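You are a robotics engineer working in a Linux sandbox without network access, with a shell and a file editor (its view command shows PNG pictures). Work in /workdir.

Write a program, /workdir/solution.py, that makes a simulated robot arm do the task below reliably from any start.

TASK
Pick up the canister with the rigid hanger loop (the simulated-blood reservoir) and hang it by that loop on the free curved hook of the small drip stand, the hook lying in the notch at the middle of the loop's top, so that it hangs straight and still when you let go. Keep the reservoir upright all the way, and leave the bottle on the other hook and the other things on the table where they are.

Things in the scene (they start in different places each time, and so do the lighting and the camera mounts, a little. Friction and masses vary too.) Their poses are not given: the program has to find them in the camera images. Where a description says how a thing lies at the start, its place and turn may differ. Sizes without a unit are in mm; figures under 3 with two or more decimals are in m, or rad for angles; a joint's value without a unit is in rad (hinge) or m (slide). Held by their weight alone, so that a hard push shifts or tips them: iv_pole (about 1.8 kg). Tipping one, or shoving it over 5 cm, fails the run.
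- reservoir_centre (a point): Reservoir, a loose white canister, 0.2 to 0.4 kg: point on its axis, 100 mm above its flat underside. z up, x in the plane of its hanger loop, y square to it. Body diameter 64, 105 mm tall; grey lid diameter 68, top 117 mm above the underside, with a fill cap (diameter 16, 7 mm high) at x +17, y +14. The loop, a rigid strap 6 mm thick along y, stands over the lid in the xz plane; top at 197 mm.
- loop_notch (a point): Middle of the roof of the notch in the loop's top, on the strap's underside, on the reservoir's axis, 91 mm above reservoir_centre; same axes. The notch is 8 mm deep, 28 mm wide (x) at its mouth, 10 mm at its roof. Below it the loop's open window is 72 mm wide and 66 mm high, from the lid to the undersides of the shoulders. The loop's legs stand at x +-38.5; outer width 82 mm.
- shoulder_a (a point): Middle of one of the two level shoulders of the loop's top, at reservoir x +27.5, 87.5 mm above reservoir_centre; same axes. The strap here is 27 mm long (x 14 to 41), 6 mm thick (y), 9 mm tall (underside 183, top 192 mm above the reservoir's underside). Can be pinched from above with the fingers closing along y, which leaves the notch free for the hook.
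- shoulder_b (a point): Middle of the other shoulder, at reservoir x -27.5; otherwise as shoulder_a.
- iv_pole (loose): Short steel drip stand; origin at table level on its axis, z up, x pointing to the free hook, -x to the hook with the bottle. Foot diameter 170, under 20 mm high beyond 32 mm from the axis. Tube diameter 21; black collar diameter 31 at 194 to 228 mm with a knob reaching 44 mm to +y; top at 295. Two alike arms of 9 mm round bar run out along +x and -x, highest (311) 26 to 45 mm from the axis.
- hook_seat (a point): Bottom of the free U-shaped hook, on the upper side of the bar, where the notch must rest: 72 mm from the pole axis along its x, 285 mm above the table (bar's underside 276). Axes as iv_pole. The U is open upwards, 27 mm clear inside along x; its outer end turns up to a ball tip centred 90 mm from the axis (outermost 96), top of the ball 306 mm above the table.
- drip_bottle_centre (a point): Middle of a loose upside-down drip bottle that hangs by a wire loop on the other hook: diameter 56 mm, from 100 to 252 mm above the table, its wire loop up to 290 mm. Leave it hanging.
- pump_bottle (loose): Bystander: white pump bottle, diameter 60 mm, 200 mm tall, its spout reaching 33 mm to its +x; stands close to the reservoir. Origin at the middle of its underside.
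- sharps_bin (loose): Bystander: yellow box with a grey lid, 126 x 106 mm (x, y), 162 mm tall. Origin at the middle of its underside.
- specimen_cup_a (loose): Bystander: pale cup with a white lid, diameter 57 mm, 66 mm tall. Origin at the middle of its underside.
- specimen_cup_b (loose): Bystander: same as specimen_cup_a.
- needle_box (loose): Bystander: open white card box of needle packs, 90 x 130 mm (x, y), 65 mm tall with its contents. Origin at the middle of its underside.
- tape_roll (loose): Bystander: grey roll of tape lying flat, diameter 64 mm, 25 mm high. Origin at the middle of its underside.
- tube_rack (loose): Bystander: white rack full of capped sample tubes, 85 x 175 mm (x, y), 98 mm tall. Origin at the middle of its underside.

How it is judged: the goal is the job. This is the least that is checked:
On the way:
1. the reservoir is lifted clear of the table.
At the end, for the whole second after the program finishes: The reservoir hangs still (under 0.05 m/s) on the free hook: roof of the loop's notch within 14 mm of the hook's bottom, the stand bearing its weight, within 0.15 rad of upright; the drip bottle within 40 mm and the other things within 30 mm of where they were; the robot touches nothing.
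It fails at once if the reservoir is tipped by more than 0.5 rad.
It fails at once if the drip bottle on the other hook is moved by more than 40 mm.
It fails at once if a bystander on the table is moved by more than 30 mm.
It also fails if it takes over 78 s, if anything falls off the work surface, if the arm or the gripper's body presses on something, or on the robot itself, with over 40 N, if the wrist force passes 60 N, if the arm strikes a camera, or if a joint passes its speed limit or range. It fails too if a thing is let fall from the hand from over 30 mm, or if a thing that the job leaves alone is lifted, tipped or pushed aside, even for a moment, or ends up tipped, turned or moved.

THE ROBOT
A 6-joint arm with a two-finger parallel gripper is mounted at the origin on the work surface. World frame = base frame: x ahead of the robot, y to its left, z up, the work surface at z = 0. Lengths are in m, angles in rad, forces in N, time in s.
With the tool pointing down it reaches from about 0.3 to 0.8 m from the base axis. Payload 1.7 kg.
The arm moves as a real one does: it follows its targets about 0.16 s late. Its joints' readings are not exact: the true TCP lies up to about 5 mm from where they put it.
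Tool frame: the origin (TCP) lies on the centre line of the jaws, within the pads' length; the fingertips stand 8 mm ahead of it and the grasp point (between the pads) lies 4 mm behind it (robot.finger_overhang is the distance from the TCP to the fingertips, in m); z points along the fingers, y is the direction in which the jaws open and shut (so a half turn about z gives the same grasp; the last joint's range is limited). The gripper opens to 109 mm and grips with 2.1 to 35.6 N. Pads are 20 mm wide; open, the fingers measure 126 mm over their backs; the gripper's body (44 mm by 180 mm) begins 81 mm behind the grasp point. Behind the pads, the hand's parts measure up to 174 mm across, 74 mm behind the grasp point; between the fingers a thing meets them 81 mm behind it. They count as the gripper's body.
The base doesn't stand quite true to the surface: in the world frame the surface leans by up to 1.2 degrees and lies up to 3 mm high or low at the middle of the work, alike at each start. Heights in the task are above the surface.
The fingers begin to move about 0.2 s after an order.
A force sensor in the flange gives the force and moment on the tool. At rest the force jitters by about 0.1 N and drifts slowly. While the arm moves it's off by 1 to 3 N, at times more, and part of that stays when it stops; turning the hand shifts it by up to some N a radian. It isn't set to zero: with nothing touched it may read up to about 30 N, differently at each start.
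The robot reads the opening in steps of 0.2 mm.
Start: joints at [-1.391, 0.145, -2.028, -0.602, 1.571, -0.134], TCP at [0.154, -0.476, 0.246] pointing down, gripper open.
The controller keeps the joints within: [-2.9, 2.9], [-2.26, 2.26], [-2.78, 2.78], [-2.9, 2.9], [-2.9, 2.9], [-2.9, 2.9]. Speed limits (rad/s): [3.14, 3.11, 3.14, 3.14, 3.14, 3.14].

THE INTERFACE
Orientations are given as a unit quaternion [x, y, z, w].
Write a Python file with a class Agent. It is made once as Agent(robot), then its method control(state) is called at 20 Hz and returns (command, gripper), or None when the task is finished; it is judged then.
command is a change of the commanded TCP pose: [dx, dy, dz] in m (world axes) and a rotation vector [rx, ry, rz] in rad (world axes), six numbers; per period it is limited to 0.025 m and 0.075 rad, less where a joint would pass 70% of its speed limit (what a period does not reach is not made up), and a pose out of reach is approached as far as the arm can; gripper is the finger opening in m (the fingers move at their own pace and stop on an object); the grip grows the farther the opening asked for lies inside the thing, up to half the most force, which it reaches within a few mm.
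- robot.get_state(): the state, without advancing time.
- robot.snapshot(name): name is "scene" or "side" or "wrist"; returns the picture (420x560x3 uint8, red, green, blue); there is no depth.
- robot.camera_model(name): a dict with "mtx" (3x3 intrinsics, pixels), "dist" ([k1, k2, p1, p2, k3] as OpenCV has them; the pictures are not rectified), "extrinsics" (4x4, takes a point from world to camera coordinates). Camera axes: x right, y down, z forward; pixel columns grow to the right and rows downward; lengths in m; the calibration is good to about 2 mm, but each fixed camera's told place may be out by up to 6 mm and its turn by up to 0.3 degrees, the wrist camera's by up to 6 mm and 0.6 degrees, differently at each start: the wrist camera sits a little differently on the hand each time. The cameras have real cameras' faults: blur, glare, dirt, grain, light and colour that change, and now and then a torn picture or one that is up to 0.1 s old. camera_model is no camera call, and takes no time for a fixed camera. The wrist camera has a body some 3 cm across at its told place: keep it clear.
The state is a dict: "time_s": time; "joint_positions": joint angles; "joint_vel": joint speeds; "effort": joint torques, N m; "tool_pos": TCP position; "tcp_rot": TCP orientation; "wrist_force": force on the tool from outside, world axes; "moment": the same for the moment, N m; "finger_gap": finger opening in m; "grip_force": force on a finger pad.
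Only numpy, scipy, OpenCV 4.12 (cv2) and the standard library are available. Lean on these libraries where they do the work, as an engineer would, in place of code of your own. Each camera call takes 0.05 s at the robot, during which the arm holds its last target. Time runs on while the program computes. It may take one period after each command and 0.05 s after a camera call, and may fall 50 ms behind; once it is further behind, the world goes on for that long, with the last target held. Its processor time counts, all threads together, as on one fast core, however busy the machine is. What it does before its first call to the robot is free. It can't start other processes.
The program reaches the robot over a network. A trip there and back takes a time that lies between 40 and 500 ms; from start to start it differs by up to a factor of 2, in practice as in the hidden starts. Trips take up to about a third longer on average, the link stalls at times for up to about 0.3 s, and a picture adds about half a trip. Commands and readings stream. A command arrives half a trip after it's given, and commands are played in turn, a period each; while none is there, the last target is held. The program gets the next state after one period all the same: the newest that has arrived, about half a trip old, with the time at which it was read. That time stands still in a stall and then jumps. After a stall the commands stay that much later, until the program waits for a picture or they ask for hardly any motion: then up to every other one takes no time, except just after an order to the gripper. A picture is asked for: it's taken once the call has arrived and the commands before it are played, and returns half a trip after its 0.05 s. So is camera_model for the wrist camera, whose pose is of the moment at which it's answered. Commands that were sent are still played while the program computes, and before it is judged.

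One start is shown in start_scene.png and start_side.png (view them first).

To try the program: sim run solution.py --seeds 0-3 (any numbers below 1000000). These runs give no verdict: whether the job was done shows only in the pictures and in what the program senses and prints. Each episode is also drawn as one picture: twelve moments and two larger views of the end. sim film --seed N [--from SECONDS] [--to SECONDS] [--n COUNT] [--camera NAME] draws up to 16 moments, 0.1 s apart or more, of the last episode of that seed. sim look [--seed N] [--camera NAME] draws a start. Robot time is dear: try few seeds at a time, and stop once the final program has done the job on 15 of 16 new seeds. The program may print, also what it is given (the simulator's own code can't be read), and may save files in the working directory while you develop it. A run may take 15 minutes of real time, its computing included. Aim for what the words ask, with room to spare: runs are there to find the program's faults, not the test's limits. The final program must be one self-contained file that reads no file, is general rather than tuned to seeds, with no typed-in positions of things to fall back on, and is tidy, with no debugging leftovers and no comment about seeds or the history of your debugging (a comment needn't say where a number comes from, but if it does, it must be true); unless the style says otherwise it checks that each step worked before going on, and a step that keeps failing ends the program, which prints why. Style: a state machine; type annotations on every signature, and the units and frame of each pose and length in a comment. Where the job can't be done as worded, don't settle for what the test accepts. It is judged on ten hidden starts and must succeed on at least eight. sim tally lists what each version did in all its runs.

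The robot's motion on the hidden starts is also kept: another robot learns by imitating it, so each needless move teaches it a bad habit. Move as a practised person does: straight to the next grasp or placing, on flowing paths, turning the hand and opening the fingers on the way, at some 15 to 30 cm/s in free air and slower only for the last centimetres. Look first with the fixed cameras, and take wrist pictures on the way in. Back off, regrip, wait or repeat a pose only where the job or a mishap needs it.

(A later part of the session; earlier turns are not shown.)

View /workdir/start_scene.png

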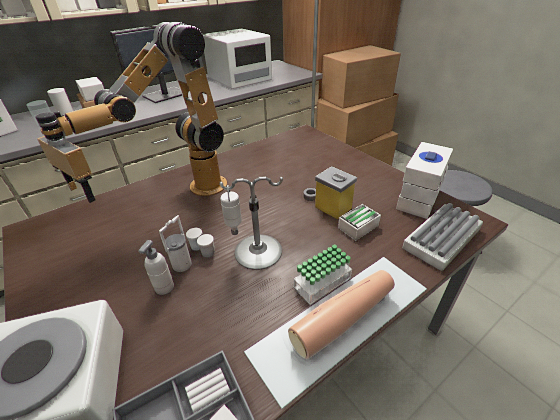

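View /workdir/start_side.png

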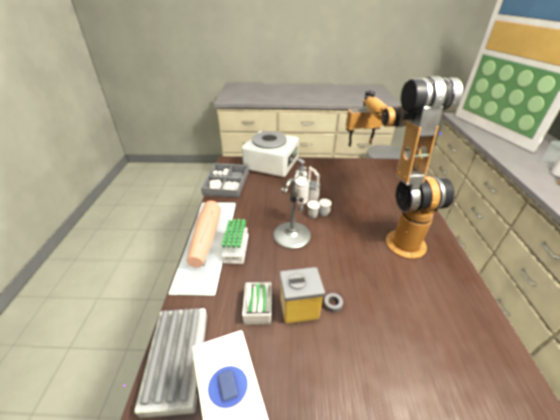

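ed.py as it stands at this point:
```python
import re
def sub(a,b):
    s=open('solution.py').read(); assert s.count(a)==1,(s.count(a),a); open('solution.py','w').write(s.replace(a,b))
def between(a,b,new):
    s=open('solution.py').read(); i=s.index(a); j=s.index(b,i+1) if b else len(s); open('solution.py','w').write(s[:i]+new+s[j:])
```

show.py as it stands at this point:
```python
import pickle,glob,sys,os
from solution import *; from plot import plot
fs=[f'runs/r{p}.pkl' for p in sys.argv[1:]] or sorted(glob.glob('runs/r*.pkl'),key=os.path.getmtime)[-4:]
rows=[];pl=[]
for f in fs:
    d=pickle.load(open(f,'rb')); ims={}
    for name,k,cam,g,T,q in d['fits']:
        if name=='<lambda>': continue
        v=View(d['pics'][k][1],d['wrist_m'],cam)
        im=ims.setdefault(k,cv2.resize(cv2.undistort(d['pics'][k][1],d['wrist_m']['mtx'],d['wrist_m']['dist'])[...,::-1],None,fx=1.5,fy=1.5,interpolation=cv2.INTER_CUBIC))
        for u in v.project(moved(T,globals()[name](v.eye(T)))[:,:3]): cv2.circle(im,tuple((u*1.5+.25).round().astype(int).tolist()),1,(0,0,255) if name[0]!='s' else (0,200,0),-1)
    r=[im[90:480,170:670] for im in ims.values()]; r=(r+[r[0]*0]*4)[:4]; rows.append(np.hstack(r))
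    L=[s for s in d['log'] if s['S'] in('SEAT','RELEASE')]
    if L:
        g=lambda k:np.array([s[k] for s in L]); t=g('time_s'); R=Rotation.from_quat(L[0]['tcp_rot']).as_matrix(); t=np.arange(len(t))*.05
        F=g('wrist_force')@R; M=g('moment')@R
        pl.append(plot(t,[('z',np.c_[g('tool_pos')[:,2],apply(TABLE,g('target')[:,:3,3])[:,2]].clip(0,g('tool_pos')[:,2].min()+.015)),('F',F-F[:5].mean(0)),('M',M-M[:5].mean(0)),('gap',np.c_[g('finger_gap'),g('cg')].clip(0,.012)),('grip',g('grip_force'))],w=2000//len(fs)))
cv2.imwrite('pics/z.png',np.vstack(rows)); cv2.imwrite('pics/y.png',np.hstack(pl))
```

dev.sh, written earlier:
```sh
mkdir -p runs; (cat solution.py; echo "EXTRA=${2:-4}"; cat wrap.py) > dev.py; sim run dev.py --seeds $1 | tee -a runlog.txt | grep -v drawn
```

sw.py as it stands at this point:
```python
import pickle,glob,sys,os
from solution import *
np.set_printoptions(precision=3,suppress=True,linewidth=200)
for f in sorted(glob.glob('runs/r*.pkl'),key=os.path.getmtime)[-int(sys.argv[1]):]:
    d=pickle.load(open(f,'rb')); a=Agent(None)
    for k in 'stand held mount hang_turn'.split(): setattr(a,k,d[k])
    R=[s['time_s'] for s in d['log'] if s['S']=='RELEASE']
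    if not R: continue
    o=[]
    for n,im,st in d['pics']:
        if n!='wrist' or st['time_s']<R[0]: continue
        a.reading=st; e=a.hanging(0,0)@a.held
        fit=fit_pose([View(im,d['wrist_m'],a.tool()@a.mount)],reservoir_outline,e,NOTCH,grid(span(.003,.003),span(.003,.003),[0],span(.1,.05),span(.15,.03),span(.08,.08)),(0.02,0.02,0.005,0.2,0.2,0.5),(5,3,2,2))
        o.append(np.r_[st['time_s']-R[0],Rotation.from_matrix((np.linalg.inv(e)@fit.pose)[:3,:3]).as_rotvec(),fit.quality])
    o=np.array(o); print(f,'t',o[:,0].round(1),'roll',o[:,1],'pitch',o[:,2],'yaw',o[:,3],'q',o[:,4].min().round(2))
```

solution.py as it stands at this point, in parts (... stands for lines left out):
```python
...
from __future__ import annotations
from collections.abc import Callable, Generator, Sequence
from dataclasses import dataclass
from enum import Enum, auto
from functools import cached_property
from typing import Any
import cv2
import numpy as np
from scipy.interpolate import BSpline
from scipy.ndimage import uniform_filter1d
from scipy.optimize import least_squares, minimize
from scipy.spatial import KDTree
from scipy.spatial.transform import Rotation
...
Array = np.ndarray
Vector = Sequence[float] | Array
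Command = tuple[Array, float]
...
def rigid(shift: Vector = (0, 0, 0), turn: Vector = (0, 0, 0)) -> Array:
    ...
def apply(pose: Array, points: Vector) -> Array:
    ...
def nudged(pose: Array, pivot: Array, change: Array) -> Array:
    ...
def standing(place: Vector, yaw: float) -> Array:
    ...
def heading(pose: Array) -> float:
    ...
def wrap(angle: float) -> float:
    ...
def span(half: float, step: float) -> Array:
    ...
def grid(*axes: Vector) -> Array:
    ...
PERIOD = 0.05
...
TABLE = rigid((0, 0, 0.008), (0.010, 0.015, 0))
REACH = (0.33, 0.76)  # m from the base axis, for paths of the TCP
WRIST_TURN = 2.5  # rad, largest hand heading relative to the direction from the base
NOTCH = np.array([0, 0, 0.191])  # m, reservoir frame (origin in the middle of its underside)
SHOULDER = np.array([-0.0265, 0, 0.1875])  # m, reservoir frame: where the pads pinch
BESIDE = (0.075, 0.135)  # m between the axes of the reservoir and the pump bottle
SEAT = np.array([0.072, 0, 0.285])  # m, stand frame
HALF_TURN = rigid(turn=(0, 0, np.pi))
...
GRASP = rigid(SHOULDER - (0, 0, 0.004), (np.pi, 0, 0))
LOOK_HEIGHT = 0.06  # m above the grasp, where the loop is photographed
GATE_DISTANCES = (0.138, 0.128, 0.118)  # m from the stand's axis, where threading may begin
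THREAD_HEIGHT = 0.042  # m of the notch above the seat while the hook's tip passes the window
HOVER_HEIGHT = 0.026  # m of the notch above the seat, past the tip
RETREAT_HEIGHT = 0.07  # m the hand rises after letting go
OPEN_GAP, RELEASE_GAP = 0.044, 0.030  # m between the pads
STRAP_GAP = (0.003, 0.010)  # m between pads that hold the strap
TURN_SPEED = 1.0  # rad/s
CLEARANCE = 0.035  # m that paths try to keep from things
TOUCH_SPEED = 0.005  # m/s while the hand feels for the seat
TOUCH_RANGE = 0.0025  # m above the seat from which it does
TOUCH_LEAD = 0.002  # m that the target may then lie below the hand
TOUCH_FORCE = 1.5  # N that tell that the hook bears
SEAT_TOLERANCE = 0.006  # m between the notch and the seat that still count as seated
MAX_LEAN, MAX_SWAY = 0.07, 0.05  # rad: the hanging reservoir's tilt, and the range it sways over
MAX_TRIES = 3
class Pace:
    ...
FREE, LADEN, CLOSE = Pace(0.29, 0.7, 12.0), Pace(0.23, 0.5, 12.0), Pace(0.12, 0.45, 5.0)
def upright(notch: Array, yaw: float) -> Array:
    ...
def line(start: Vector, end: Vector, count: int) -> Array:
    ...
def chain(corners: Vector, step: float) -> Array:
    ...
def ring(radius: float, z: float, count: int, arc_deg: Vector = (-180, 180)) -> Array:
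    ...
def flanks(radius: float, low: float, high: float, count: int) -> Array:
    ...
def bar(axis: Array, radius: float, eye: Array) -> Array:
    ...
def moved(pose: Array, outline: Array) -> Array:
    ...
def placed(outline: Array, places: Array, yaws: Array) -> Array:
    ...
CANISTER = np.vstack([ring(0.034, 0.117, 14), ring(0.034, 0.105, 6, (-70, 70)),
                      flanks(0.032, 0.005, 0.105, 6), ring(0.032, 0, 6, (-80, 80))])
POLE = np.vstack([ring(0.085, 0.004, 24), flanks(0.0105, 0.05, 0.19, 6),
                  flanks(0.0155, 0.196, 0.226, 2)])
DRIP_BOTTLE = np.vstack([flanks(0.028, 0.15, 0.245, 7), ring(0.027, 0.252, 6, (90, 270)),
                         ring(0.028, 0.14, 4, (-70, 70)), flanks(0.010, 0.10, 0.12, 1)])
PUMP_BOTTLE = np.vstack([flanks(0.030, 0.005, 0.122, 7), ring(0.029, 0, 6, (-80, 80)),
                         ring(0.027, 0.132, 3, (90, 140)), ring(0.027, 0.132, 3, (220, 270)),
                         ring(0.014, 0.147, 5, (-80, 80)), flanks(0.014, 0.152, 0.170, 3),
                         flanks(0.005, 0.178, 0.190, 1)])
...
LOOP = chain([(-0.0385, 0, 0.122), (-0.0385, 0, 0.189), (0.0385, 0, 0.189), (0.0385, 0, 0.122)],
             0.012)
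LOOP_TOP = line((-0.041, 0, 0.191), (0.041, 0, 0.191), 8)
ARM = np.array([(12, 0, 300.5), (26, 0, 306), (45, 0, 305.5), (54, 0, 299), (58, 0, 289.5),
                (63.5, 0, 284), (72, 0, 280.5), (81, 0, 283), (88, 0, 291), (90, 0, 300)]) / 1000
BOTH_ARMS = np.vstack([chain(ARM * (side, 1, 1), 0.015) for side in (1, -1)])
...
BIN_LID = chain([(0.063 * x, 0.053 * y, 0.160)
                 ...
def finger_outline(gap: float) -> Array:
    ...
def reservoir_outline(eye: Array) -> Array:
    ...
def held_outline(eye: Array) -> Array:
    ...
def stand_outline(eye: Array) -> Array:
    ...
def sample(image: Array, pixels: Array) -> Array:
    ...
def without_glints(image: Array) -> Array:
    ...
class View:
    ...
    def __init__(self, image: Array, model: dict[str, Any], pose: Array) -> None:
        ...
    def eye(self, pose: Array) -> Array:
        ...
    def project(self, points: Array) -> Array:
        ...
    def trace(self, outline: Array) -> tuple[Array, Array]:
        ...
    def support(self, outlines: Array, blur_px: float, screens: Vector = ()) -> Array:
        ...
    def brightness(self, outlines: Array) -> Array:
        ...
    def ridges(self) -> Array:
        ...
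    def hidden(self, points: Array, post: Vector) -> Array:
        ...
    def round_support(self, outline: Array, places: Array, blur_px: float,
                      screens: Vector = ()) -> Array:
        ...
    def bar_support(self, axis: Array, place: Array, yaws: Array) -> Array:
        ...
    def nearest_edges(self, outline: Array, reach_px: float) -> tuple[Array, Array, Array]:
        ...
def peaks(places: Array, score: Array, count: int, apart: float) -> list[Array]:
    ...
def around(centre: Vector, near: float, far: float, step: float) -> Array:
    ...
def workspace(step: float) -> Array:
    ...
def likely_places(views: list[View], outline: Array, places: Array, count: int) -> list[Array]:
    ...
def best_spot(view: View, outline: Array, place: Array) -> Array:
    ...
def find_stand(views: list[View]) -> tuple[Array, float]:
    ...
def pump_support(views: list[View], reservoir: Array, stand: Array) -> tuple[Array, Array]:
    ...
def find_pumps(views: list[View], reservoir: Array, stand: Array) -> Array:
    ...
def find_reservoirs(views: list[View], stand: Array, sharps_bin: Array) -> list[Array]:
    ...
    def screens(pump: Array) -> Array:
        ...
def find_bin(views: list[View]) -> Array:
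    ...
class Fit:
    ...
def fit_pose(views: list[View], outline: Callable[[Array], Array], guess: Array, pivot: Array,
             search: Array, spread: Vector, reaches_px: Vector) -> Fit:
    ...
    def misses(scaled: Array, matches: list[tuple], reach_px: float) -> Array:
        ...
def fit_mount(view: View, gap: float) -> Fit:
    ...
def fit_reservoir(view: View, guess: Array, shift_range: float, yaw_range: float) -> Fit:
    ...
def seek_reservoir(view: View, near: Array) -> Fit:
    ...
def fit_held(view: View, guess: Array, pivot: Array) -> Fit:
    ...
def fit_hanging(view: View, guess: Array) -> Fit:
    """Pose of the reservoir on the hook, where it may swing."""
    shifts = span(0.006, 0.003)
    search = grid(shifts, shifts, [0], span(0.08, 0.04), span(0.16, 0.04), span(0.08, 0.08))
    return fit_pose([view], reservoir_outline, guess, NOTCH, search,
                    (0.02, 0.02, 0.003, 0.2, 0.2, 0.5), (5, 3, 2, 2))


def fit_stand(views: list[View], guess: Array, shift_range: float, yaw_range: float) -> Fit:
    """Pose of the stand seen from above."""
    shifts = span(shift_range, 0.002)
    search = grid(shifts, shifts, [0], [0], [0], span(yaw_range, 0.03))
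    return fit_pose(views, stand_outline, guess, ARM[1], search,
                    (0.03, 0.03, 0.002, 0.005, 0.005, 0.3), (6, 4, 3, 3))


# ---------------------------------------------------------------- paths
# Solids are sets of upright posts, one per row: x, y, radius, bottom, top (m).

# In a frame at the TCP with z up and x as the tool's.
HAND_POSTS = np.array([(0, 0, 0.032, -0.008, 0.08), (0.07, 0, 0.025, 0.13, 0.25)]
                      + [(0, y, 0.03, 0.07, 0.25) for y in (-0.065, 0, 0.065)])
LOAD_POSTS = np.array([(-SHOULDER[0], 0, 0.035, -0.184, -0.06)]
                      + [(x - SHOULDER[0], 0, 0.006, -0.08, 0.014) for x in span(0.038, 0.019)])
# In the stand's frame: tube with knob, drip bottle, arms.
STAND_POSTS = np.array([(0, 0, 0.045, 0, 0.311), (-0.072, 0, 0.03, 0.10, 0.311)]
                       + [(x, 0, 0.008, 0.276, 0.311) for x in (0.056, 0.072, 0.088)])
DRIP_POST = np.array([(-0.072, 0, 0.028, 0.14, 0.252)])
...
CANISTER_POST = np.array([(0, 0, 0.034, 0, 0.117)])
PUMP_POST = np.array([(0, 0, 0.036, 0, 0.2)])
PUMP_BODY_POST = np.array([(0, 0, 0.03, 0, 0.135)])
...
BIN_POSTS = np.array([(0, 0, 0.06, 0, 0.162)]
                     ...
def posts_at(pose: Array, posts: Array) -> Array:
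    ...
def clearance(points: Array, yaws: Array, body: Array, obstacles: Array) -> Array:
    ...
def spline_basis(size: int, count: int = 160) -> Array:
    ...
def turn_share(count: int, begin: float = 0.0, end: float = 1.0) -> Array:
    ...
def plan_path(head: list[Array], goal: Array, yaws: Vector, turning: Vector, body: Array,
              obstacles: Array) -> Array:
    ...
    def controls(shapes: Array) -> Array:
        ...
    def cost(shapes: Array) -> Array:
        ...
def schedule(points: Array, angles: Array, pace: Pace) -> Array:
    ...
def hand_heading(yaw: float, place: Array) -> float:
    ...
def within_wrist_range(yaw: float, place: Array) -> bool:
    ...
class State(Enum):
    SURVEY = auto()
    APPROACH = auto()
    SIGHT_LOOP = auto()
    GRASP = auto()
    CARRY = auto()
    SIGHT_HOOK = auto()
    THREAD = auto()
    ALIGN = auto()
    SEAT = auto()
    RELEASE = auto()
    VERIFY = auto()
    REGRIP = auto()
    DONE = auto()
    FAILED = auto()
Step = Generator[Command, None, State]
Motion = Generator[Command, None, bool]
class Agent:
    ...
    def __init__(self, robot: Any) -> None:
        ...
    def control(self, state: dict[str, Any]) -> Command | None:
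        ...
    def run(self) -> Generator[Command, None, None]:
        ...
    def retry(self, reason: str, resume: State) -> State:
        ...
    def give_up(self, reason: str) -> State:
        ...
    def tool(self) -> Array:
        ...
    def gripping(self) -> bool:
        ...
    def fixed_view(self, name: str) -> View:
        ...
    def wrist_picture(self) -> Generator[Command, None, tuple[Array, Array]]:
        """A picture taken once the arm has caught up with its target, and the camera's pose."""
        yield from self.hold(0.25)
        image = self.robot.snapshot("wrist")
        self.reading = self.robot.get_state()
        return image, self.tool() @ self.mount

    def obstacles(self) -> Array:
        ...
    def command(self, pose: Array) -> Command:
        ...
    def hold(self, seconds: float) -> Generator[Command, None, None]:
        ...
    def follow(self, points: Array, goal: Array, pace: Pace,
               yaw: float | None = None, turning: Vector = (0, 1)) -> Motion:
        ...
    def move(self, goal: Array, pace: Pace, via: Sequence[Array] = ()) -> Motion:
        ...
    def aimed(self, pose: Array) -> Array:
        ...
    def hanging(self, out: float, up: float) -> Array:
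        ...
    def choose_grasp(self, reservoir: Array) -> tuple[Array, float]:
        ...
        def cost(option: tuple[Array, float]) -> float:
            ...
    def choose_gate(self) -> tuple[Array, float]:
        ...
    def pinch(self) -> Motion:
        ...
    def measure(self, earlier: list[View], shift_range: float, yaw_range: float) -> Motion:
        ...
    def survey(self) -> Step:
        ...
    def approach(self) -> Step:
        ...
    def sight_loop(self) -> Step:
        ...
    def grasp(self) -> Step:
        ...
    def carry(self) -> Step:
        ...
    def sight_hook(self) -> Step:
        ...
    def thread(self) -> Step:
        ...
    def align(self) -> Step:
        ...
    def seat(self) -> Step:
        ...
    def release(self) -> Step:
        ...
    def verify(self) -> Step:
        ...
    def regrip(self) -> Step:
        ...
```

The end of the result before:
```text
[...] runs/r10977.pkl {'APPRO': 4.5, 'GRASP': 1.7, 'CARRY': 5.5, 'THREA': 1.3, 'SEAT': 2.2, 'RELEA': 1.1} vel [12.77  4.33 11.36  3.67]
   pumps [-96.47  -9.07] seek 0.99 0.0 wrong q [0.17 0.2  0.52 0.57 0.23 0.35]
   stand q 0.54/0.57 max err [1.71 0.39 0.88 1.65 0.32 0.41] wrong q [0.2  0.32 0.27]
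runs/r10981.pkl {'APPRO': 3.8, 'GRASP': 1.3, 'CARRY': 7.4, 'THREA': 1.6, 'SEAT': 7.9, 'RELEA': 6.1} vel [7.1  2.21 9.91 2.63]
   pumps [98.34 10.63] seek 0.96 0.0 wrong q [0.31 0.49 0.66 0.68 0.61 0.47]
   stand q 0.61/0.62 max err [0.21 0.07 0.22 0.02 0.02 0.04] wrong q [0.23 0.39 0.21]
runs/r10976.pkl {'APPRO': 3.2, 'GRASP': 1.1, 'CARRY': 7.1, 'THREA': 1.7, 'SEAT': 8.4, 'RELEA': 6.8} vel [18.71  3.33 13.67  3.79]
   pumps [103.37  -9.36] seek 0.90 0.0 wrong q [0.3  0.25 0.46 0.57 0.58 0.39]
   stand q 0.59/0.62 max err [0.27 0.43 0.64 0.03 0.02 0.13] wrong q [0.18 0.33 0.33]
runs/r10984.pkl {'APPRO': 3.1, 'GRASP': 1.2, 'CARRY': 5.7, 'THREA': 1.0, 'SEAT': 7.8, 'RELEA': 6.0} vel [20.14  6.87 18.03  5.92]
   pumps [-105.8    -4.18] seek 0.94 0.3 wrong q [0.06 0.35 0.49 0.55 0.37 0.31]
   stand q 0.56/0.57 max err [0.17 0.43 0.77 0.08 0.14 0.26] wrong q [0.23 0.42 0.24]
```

```bash
cd /workdir; python3 - <<'E'
from ed import *
between("def fit_stand(","# ------",'''def fit_stand(views: list[View], guess: Array, shift_range: float, yaw_range: float) -> Fit:
    """Pose of the stand seen from above; a poor fit is tried again over twice the ranges."""
    fits = []
    for scale in (1, 2):
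        shifts = scale * span(shift_range, 0.002)
        search = grid(shifts, shifts, [0], [0], [0], scale * span(yaw_range, 0.03))
        fits.append(fit_pose(views, stand_outline, guess, ARM[1], search,
                             (0.03, 0.03, 0.002, 0.005, 0.005, 0.3), (6, 4, 3, 3)))
        if fits[-1].quality > 0.5:
            break
    return max(fits, key=lambda fit: fit.quality)


''')
sub("self.hold(0.25)","self.hold(0.3)")
E
cat >> wrap.py <<'E'
_seat=_A.seat
def _s2(s):
    r=yield from _seat(s); print('  touch %.1f'%(1000*(s.tool()[2,3]-s.hanging(0,0)[2,3])))
    if INJECT and not hasattr(s,'_i'):
        s._i=1
        for _ in range(14): yield s.command(rigid((0,0,-.0004))@s.target)
        yield from s.hold(.5)
    return r
_A.seat=_s2
_fr=find_reservoirs
def find_reservoirs(v,st,b):
    c=_fr(v,st,b)
    return [standing(find_pumps(v,c[0],st)[0,:2],heading(c[0])+1)]+c if INJECT else c
E
sed -i 's/echo "EXTRA=${2:-4}"/echo "EXTRA=${2:-0};INJECT=${3:-0}"/' dev.sh
sed -i "s/def save//; s/for k in 'stand held mount hang_turn'/for k in 'stand held mount hang_turn'/" sw.py
bash dev.sh 106,110,127,135; python3 show.py
```

View /workdir/pics/z.png

View /workdir/pics/y.png

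```text
seed 106: ran (16.22 s, 1.14 s of it while the program computed)
  peaks (forces smoothed over 0.04 s; joint_speed as a share of its limit): {'wrist_N': 4.76, 'joint_speed': 0.32}
  printed:
      fit <lambda>          q 0.86 d [ 0.6  2.6 -1.8] [0.004 0.003 0.003] 0.03s
      fit reservoir_outline q 0.99 d [ 0.7  4.2 -0.2] [ 0.002 -0.001  0.132] 0.03s
      fit held_outline      q 0.68 d [-1.  -0.1  0.1] [-0.002  0.008 -0.004] 0.03s
      fit stand_outline     q 0.60 d [-2.2  1.7 -0.5] [-0.001 -0.003 -0.046] 0.14s
      fit held_outline      q 0.84 d [ 0.  0. -0.] [0.007 0.005 0.001] 0.02s
      fit stand_outline     q 0.62 d [-0.1 -0.1 -0.7] [ 0.001 -0.001  0.008] 0.05s
      touch 1.4
      fit reservoir_outline q 0.75 d [1.5 0.4 2.2] [-0.001  0.014 -0.004] 0.06s
      fit reservoir_outline q 0.88 d [1.5 0.3 1.3] [ 0.004 -0.008 -0.002] 0.05s
      fit reservoir_outline q 0.81 d [1.5 0.2 1.4] [-0.001  0.02  -0.002] 0.06s
    The reservoir hangs on the hook: notch 2.2 mm from the seat, lean 0.020 rad, sway 0.029 rad
    SURVEY 0.0 APPROACH 0.0 SIGHT_LOOP 4.0 GRASP 4.3 CARRY 6.2 SIGHT_HOOK 9.3 THREAD 9.6 ALIGN 11.1 SEAT 11.4 RELEASE 12.6 VERIFY 13.8 DONE 14.2
    pid 22226
seed 110: ran (18.46 s, 0.96 s of it while the program computed)
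  peaks (forces smoothed over 0.04 s; joint_speed as a share of its limit): {'wrist_N': 7.19, 'joint_speed': 0.36}
  printed:
      fit <lambda>          q 0.91 d [-3.9  2.1 -3.3] [0.004 0.009 0.002] 0.02s
      fit reservoir_outline q 0.96 d [ -2.9 -16.4  -2.4] [-0.003  0.004  0.003] 0.03s
      fit held_outline      q 0.88 d [1.1 0.  0.2] [-0.003  0.018  0.   ] 0.04s
      fit stand_outline     q 0.64 d [-7.2 12.9 -1.8] [0.004 0.009 0.012] 0.11s
      fit held_outline      q 0.87 d [-0.  -0.   0.2] [-0.001 -0.004  0.001] 0.03s
      fit stand_outline     q 0.64 d [0.4 0.3 0.4] [-0.001 -0.001 -0.004] 0.06s
      touch 1.2
      fit reservoir_outline q 0.82 d [0.1 0.1 2.9] [-0.001  0.006 -0.009] 0.03s
      fit reservoir_outline q 0.83 d [ 0.9 -0.   3.2] [-0.003 -0.01  -0.008] 0.03s
      fit reservoir_outline q 0.82 d [ 0.1 -0.1  2. ] [-0.008  0.003 -0.011] 0.04s
    The reservoir hangs on the hook: notch 2.7 mm from the seat, lean 0.010 rad, sway 0.018 rad
    SURVEY 0.0 APPROACH 0.0 SIGHT_LOOP 4.0 GRASP 4.3 CARRY 6.2 SIGHT_HOOK 10.9 THREAD 11.2 ALIGN 12.9 SEAT 13.2 RELEASE 14.8 VERIFY 16.0 DONE 16.3
    pid 22229
seed 127: ran (17.09 s, 1.32 s of it while the program computed)
  peaks (forces smoothed over 0.04 s; joint_speed as a share of its limit): {'wrist_N': 4.32, 'joint_speed': 0.3}
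  printed:
      fit <lambda>          q 0.92 d [-2.   0.4  2.2] [ 0.007  0.007 -0.001] 0.03s
      fit reservoir_outline q 0.89 d [13.2 -2.7 -0.9] [ 0.003 -0.005 -0.011] 0.06s
      fit held_outline      q 0.97 d [ 0.2 -0.1  0.2] [ 0.001  0.005 -0.002] 0.03s
      fit stand_outline     q 0.60 d [-0.6 -0.7 -0.3] [-0.006 -0.005 -0.051] 0.13s
      fit held_outline      q 0.91 d [-0.   0.   0.1] [ 0.002  0.002 -0.001] 0.02s
      fit stand_outline     q 0.56 d [ 0.2 -0.1 -0.6] [0.001 0.    0.002] 0.05s
      touch 2.6
      fit reservoir_outline q 0.82 d [0.1 1.2 1.5] [-0.011 -0.008  0.081] 0.06s
      fit reservoir_outline q 0.83 d [-0.   1.2  0.7] [0.001 0.009 0.083] 0.06s
      fit reservoir_outline q 0.87 d [0.1 1.1 0.9] [-0.001  0.021  0.081] 0.06s
    The reservoir hangs on the hook: notch 1.6 mm from the seat, lean 0.021 rad, sway 0.031 rad
    SURVEY 0.0 APPROACH 0.0 SIGHT_LOOP 4.2 GRASP 4.5 CARRY 6.4 SIGHT_HOOK 10.1 THREAD 10.4 ALIGN 11.9 SEAT 12.1 RELEASE 13.3 VERIFY 14.5 DONE 14.8
    pid 22231
seed 135: ran (19.34 s, 1.33 s of it while the program computed)
  peaks (forces smoothed over 0.04 s; joint_speed as a share of its limit): {'wrist_N': 5.24, 'joint_speed': 0.24}
  printed:
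      fit <lambda>          q 0.79 d [-0.6 -0.2  5.9] [ 0.003  0.    -0.   ] 0.03s
      fit reservoir_outline q 0.97 d [-4.9 -8.1  1.3] [-0.005  0.001  0.05 ] 0.04s
      fit held_outline      q 0.88 d [-1.9 -0.   0.1] [0.001 0.004 0.006] 0.02s
      fit stand_outline     q 0.64 d [-8.1 -1.2  2. ] [ 0.001  0.005 -0.003] 0.11s
      fit held_outline      q 0.79 d [0.  0.1 0.1] [-0.004 -0.008 -0.002] 0.02s
      fit stand_outline     q 0.60 d [-0.3  0.6 -0.4] [-0.    -0.001 -0.002] 0.04s
      touch 0.1
      fit reservoir_outline q 0.82 d [ 0.4 -0.6  2.7] [-0.006 -0.     0.001] 0.05s
      fit reservoir_outline q 0.88 d [ 0.3 -0.6  1.5] [-0.008 -0.014  0.001] 0.04s
      fit reservoir_outline q 0.86 d [ 0.3 -0.6  1.7] [-0.012 -0.007  0.004] 0.04s
    The reservoir hangs on the hook: notch 2.1 mm from the seat, lean 0.016 rad, sway 0.015 rad
    SURVEY 0.0 APPROACH 0.0 SIGHT_LOOP 5.9 GRASP 6.2 CARRY 8.0 SIGHT_HOOK 11.8 THREAD 12.1 ALIGN 13.6 SEAT 13.9 RELEASE 15.7 VERIFY 17.0 DONE 17.3
    pid 22230
4 run
```

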